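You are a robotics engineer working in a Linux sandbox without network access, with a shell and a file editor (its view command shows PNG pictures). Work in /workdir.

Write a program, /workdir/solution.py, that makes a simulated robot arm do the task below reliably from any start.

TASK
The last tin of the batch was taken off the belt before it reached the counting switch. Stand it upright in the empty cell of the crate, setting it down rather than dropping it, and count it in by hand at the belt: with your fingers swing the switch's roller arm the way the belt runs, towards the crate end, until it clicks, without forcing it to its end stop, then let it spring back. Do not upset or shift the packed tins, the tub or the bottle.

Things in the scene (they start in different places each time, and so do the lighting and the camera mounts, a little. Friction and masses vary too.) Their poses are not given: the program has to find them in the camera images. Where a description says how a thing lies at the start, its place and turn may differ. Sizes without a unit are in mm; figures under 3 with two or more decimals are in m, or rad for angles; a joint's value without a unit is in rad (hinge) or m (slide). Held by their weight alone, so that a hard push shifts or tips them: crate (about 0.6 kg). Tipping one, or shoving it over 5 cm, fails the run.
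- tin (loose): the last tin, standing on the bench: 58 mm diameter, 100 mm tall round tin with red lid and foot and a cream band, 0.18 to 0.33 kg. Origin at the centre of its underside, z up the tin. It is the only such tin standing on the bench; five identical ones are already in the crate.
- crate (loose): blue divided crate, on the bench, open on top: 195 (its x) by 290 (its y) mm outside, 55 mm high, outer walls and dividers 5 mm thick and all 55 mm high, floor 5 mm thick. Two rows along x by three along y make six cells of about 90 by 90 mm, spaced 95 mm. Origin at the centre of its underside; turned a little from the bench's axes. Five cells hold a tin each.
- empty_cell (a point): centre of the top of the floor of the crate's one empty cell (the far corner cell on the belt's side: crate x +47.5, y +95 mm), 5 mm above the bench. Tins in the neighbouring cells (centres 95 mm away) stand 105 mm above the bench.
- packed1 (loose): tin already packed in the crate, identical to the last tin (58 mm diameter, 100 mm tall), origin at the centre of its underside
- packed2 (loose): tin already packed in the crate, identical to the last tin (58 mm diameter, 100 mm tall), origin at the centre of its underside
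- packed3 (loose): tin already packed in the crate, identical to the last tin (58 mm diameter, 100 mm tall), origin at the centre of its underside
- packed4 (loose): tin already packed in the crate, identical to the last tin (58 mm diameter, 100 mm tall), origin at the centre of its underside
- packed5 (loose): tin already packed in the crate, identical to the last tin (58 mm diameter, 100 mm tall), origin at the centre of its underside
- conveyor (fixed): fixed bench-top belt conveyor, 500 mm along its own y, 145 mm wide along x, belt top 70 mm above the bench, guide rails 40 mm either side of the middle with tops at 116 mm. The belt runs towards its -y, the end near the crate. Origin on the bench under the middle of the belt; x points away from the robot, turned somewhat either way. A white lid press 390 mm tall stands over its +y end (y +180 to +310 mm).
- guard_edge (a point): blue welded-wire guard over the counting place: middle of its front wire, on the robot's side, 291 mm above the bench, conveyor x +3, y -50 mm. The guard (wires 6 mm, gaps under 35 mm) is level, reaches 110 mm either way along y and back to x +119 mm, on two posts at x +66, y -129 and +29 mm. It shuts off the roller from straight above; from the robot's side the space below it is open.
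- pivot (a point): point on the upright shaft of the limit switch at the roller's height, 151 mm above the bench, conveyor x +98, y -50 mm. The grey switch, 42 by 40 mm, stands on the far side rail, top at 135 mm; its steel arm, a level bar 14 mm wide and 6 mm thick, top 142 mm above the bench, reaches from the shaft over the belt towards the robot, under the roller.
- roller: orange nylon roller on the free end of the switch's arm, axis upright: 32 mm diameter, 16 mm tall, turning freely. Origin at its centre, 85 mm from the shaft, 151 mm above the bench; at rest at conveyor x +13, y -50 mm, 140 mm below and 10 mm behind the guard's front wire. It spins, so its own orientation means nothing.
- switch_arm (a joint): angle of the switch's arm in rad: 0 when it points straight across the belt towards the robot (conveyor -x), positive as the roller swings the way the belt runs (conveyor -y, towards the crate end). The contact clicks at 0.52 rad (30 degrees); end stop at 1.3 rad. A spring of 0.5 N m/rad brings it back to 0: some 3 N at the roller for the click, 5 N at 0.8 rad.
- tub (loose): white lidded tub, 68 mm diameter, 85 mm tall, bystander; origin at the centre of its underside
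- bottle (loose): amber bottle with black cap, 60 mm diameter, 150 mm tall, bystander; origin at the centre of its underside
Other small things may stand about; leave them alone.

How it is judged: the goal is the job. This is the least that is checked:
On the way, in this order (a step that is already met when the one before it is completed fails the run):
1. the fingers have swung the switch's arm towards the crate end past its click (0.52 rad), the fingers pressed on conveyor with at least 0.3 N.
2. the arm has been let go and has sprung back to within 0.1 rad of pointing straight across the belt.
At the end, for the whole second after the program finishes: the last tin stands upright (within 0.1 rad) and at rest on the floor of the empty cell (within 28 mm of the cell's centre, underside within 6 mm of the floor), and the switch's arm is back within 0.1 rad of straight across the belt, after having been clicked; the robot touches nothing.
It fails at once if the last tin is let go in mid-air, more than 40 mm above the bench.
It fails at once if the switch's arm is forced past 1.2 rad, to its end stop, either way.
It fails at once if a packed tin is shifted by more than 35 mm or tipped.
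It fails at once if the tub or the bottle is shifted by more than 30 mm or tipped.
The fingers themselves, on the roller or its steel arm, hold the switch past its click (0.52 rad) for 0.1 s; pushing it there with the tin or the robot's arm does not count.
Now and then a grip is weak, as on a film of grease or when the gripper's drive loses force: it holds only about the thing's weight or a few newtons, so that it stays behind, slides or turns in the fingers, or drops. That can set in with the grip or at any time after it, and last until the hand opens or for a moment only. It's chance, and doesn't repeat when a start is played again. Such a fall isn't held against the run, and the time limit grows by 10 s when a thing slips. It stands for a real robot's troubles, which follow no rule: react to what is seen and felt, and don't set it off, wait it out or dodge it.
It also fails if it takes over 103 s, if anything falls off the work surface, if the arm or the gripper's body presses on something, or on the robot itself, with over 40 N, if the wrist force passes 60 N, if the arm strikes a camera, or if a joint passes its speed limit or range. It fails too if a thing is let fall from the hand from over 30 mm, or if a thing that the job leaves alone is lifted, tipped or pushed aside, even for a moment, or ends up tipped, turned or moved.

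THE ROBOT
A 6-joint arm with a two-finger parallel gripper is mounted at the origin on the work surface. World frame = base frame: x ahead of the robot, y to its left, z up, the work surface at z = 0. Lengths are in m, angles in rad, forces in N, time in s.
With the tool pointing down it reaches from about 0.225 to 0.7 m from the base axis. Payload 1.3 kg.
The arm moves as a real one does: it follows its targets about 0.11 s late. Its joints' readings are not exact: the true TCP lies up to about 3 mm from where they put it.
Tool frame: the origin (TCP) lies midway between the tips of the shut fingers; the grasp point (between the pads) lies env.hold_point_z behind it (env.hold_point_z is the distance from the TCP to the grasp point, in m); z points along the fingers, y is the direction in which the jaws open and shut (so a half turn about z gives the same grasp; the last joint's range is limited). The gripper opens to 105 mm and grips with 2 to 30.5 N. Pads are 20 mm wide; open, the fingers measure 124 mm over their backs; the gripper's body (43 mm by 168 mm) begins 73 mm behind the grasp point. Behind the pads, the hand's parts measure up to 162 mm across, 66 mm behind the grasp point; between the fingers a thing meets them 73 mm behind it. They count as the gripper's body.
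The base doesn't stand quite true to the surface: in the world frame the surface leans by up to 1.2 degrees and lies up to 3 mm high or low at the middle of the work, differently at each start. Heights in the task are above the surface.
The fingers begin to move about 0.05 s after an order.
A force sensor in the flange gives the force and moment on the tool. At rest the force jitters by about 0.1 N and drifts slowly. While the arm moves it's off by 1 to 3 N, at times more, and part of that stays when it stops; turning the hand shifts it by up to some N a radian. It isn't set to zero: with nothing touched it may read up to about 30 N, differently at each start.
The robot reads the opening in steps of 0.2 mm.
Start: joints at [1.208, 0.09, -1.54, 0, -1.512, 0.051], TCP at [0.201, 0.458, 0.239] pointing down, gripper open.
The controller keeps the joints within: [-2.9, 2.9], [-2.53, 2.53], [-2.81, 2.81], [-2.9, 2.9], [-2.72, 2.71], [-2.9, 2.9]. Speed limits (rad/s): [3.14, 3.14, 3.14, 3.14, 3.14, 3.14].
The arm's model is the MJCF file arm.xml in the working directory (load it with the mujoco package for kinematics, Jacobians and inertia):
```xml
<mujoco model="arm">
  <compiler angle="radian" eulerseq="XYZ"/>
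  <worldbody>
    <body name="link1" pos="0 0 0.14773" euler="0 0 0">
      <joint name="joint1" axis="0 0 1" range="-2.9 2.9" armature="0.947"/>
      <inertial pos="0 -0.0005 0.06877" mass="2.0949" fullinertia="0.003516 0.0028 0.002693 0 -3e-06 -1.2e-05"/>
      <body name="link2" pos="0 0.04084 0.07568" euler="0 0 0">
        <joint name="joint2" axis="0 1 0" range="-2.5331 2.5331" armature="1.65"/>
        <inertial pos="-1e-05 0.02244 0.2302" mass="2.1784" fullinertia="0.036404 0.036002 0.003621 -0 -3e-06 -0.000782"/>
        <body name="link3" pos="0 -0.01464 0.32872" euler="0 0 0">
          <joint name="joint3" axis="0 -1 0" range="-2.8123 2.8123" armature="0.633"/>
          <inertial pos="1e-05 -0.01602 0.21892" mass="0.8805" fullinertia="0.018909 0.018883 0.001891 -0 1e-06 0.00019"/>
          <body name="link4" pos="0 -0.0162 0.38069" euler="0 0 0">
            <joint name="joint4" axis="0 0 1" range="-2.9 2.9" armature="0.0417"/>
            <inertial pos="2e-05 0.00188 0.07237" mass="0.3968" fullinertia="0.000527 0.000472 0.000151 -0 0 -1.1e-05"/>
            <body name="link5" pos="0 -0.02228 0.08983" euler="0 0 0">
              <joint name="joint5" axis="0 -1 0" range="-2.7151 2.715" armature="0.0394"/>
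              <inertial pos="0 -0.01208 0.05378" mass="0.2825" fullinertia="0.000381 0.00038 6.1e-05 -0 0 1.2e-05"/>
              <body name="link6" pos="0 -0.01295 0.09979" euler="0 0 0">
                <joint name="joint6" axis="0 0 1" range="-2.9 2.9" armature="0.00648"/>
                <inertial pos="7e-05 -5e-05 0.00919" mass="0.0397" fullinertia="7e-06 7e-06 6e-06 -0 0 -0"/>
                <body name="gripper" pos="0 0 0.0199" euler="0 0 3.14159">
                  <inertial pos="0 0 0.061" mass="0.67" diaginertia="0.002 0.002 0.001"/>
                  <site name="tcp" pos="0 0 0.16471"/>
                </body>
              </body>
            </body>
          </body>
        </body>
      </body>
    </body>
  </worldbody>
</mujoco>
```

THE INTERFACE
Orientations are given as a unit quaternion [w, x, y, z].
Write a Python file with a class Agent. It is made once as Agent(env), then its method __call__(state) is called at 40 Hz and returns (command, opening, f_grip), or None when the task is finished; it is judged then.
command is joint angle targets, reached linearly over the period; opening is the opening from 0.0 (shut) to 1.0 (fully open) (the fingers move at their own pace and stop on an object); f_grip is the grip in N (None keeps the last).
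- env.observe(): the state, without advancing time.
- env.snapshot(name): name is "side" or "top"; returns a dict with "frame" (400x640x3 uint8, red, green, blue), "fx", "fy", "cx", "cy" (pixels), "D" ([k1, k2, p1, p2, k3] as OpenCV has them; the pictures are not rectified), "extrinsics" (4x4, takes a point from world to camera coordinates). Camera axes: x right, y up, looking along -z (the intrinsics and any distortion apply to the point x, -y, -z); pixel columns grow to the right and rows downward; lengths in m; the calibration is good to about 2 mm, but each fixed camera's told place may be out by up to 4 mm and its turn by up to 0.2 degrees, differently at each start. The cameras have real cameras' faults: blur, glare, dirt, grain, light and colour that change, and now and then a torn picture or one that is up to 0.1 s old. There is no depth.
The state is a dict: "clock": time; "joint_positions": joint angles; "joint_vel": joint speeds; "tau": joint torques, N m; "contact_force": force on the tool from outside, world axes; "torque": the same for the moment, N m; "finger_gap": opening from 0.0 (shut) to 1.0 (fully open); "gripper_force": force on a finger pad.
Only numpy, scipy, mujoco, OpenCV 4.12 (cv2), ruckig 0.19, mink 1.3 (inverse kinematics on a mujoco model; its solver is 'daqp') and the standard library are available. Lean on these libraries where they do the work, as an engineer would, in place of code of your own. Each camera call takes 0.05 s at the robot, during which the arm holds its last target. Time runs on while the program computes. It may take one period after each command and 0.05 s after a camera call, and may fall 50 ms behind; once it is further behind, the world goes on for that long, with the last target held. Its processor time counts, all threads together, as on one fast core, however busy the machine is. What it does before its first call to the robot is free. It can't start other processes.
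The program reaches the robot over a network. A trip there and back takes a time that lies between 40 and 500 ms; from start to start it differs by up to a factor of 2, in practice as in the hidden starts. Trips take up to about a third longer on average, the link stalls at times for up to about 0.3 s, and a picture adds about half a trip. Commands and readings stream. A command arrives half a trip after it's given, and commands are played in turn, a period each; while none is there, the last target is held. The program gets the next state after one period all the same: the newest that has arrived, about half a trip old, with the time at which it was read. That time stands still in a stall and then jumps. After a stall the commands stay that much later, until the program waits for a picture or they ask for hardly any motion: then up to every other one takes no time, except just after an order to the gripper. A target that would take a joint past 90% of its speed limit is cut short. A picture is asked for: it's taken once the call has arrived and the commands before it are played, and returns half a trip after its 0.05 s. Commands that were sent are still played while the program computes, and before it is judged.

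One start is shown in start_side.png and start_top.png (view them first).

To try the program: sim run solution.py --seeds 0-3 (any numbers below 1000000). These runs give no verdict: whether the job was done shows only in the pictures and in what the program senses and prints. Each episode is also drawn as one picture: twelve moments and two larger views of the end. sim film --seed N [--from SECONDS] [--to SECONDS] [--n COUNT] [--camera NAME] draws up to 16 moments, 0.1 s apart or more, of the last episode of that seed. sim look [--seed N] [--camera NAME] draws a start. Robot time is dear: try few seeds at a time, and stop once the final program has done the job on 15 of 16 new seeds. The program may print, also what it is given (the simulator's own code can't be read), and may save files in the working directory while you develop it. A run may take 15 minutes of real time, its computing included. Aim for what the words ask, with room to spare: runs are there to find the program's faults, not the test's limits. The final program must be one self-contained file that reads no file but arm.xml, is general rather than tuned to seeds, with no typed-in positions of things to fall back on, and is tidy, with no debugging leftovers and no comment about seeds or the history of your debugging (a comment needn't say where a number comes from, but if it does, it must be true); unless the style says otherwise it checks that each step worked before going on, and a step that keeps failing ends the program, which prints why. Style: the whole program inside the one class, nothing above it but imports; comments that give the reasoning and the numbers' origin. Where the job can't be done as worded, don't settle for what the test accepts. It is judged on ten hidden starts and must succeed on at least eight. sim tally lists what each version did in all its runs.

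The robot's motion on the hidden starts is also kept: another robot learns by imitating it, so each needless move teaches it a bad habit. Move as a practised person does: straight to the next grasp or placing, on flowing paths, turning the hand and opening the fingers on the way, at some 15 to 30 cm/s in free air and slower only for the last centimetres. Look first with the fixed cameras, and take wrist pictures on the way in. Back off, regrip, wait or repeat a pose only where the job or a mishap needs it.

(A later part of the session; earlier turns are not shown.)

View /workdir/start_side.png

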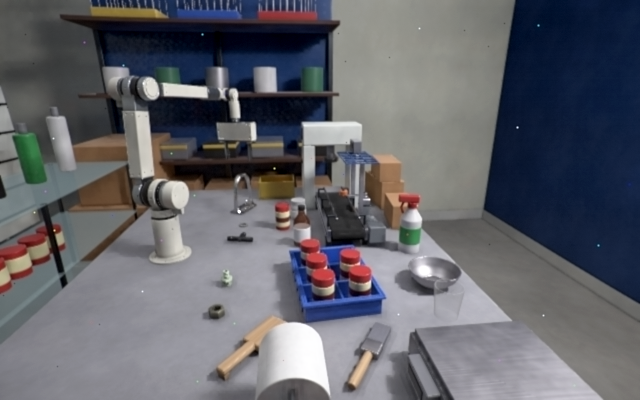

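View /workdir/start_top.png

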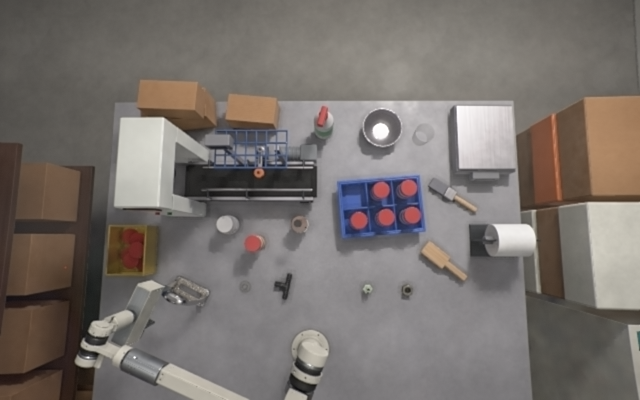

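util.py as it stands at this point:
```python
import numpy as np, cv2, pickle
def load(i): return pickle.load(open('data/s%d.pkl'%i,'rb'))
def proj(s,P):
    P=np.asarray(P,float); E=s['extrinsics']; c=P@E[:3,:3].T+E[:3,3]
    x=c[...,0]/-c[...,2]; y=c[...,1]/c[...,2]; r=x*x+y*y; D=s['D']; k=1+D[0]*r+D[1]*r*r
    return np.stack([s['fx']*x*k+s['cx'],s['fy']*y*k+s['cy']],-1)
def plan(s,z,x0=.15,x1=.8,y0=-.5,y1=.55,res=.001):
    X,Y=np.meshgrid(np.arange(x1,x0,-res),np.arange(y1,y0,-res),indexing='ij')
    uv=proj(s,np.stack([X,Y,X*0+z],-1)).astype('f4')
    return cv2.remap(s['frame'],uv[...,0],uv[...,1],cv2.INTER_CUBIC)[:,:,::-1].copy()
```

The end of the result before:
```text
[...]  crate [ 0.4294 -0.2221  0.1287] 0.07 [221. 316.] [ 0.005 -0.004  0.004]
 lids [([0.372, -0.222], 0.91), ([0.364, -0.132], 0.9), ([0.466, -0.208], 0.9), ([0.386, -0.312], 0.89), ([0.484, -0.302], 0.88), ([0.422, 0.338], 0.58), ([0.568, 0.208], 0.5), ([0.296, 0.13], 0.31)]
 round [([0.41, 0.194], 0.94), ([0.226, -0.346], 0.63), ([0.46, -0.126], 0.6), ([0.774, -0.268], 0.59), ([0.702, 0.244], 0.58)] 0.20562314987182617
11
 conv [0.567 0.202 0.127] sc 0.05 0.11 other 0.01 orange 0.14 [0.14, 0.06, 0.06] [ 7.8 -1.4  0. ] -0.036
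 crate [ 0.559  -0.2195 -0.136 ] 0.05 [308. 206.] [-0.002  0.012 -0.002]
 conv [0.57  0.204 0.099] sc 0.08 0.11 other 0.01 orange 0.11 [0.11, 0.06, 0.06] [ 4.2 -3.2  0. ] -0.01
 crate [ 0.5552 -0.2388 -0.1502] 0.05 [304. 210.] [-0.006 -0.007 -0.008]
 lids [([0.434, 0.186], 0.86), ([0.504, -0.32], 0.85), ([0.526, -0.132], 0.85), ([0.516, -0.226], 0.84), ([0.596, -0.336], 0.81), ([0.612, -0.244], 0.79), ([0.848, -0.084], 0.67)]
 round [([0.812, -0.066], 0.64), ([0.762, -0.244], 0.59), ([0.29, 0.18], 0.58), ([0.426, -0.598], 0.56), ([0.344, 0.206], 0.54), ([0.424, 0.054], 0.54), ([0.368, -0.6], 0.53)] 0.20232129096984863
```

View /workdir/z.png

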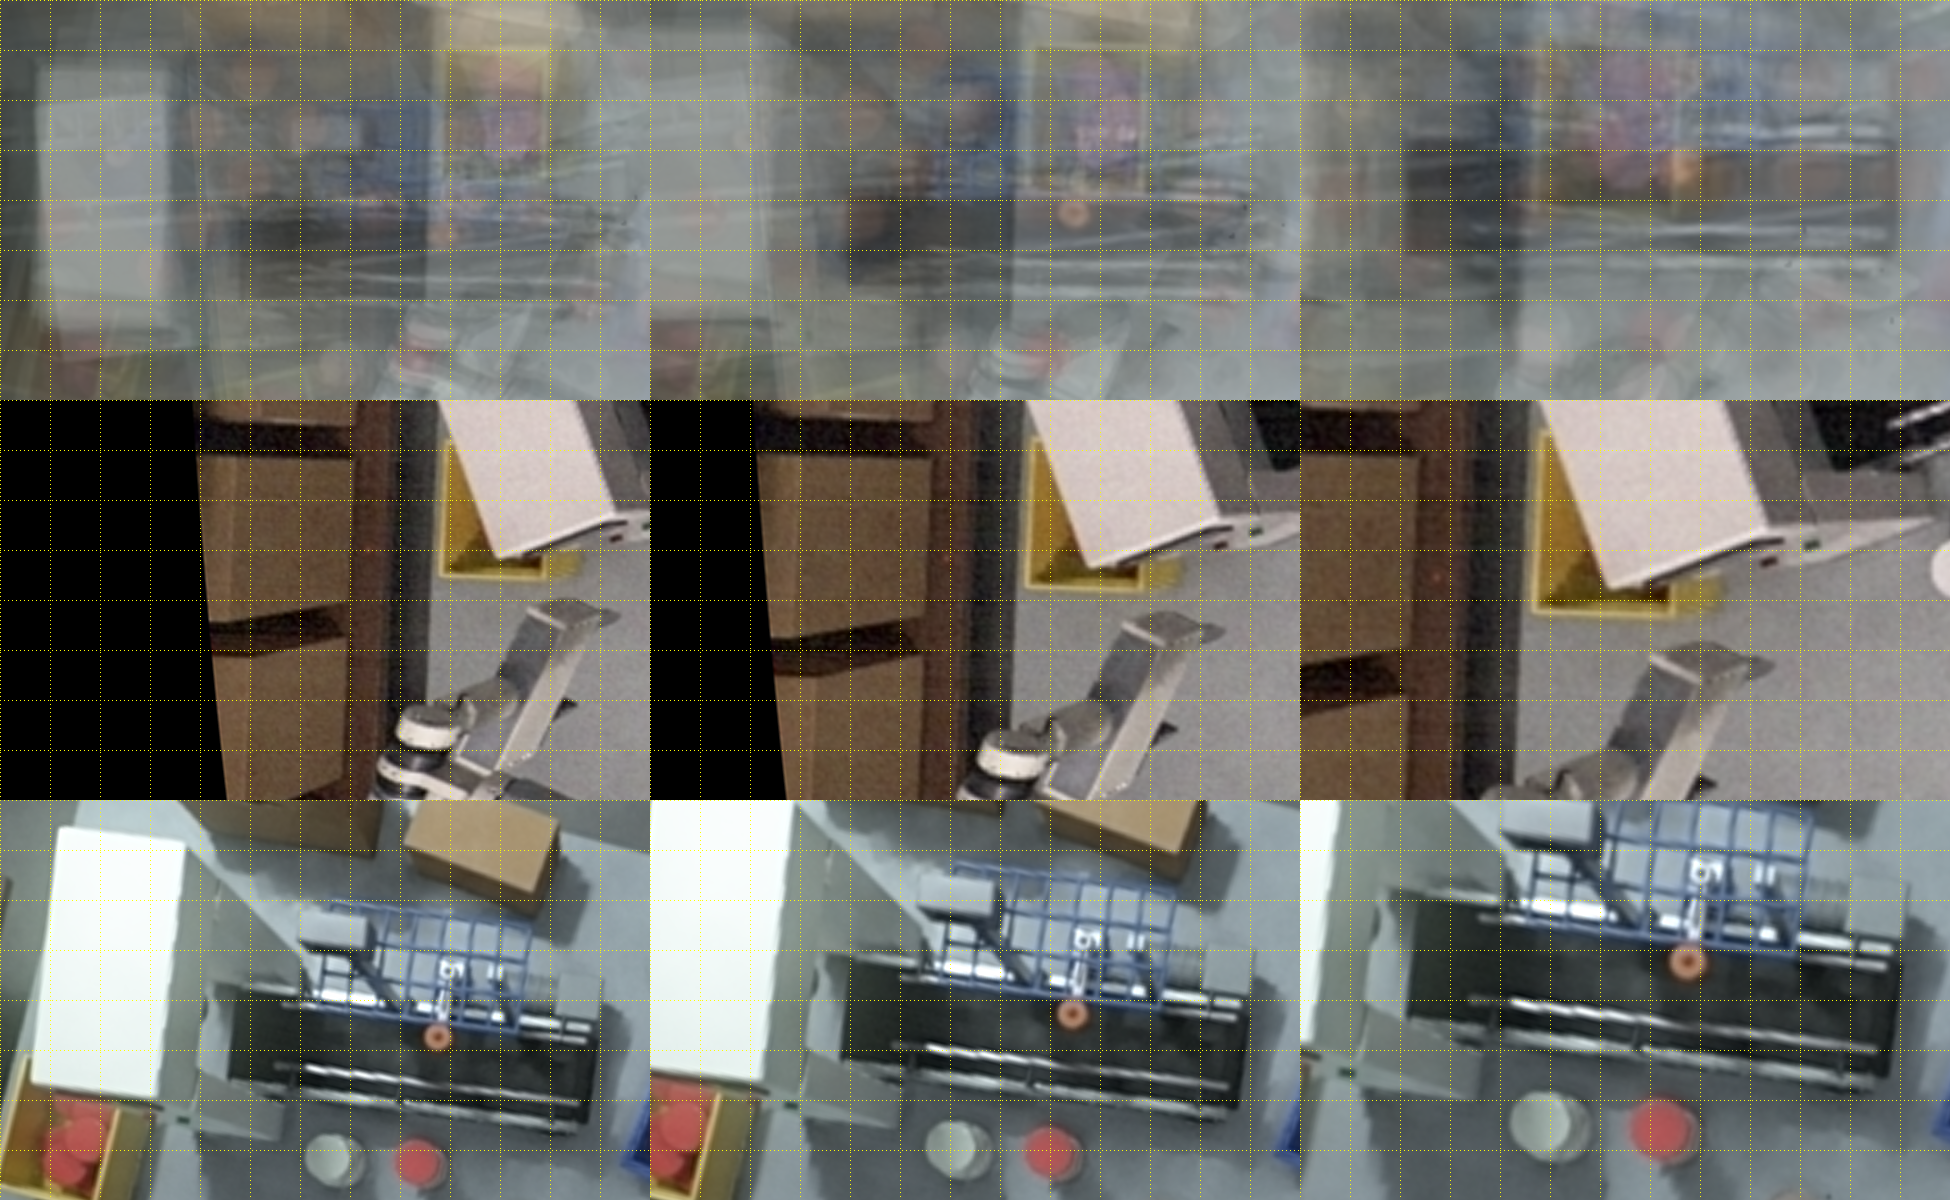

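```bash
cd /workdir; python - <<'E'
from util import *
o=[]
for i in (3,8,9,11):
    im=plan(load(i)['top'][0],.1,.3,.75,-.45,.45,.0014).astype('f4'); b,g,r=cv2.split(im); y=.299*r+.587*g+.114*b
    o.append(np.hstack([y,128+2*(r-y),128+2*(b-y)]))
cv2.imwrite('z.png',np.clip(np.vstack(o),0,255).astype('u1'))
for i in range(12):
  for c in('top','side'):
    d=load(i)[c]; e=np.abs(cv2.GaussianBlur(d[0]['frame'].astype('f4')-d[1]['frame'],(0,0),1)).mean((1,2)); print(i,c,e.min().round(1),e.max().round(1),end='; ')
E
```

View /workdir/z.png

```text
0 top 2.9 4.2; 0 side 0.1 0.2; 1 top 0.2 0.3; 1 side 0.2 6.9; 2 top 1.2 4.3; 2 side 0.1 0.8; 3 top 0.8 2.4; 3 side 0.3 0.9; 4 top 0.2 2.7; 4 side 1.4 6.8; 5 top 2.1 3.2; 5 side 0.5 2.7; 6 top 1.3 10.5; 6 side 0.2 14.9; 7 top 0.1 0.4; 7 side 0.2 2.5; 8 top 0.3 14.0; 8 side 0.2 0.8; 9 top 2.1 5.0; 9 side 0.1 1.6; 10 top 0.5 1.4; 10 side 0.2 6.2; 11 top 0.2 32.2; 11 side 0.2 39.2;
```

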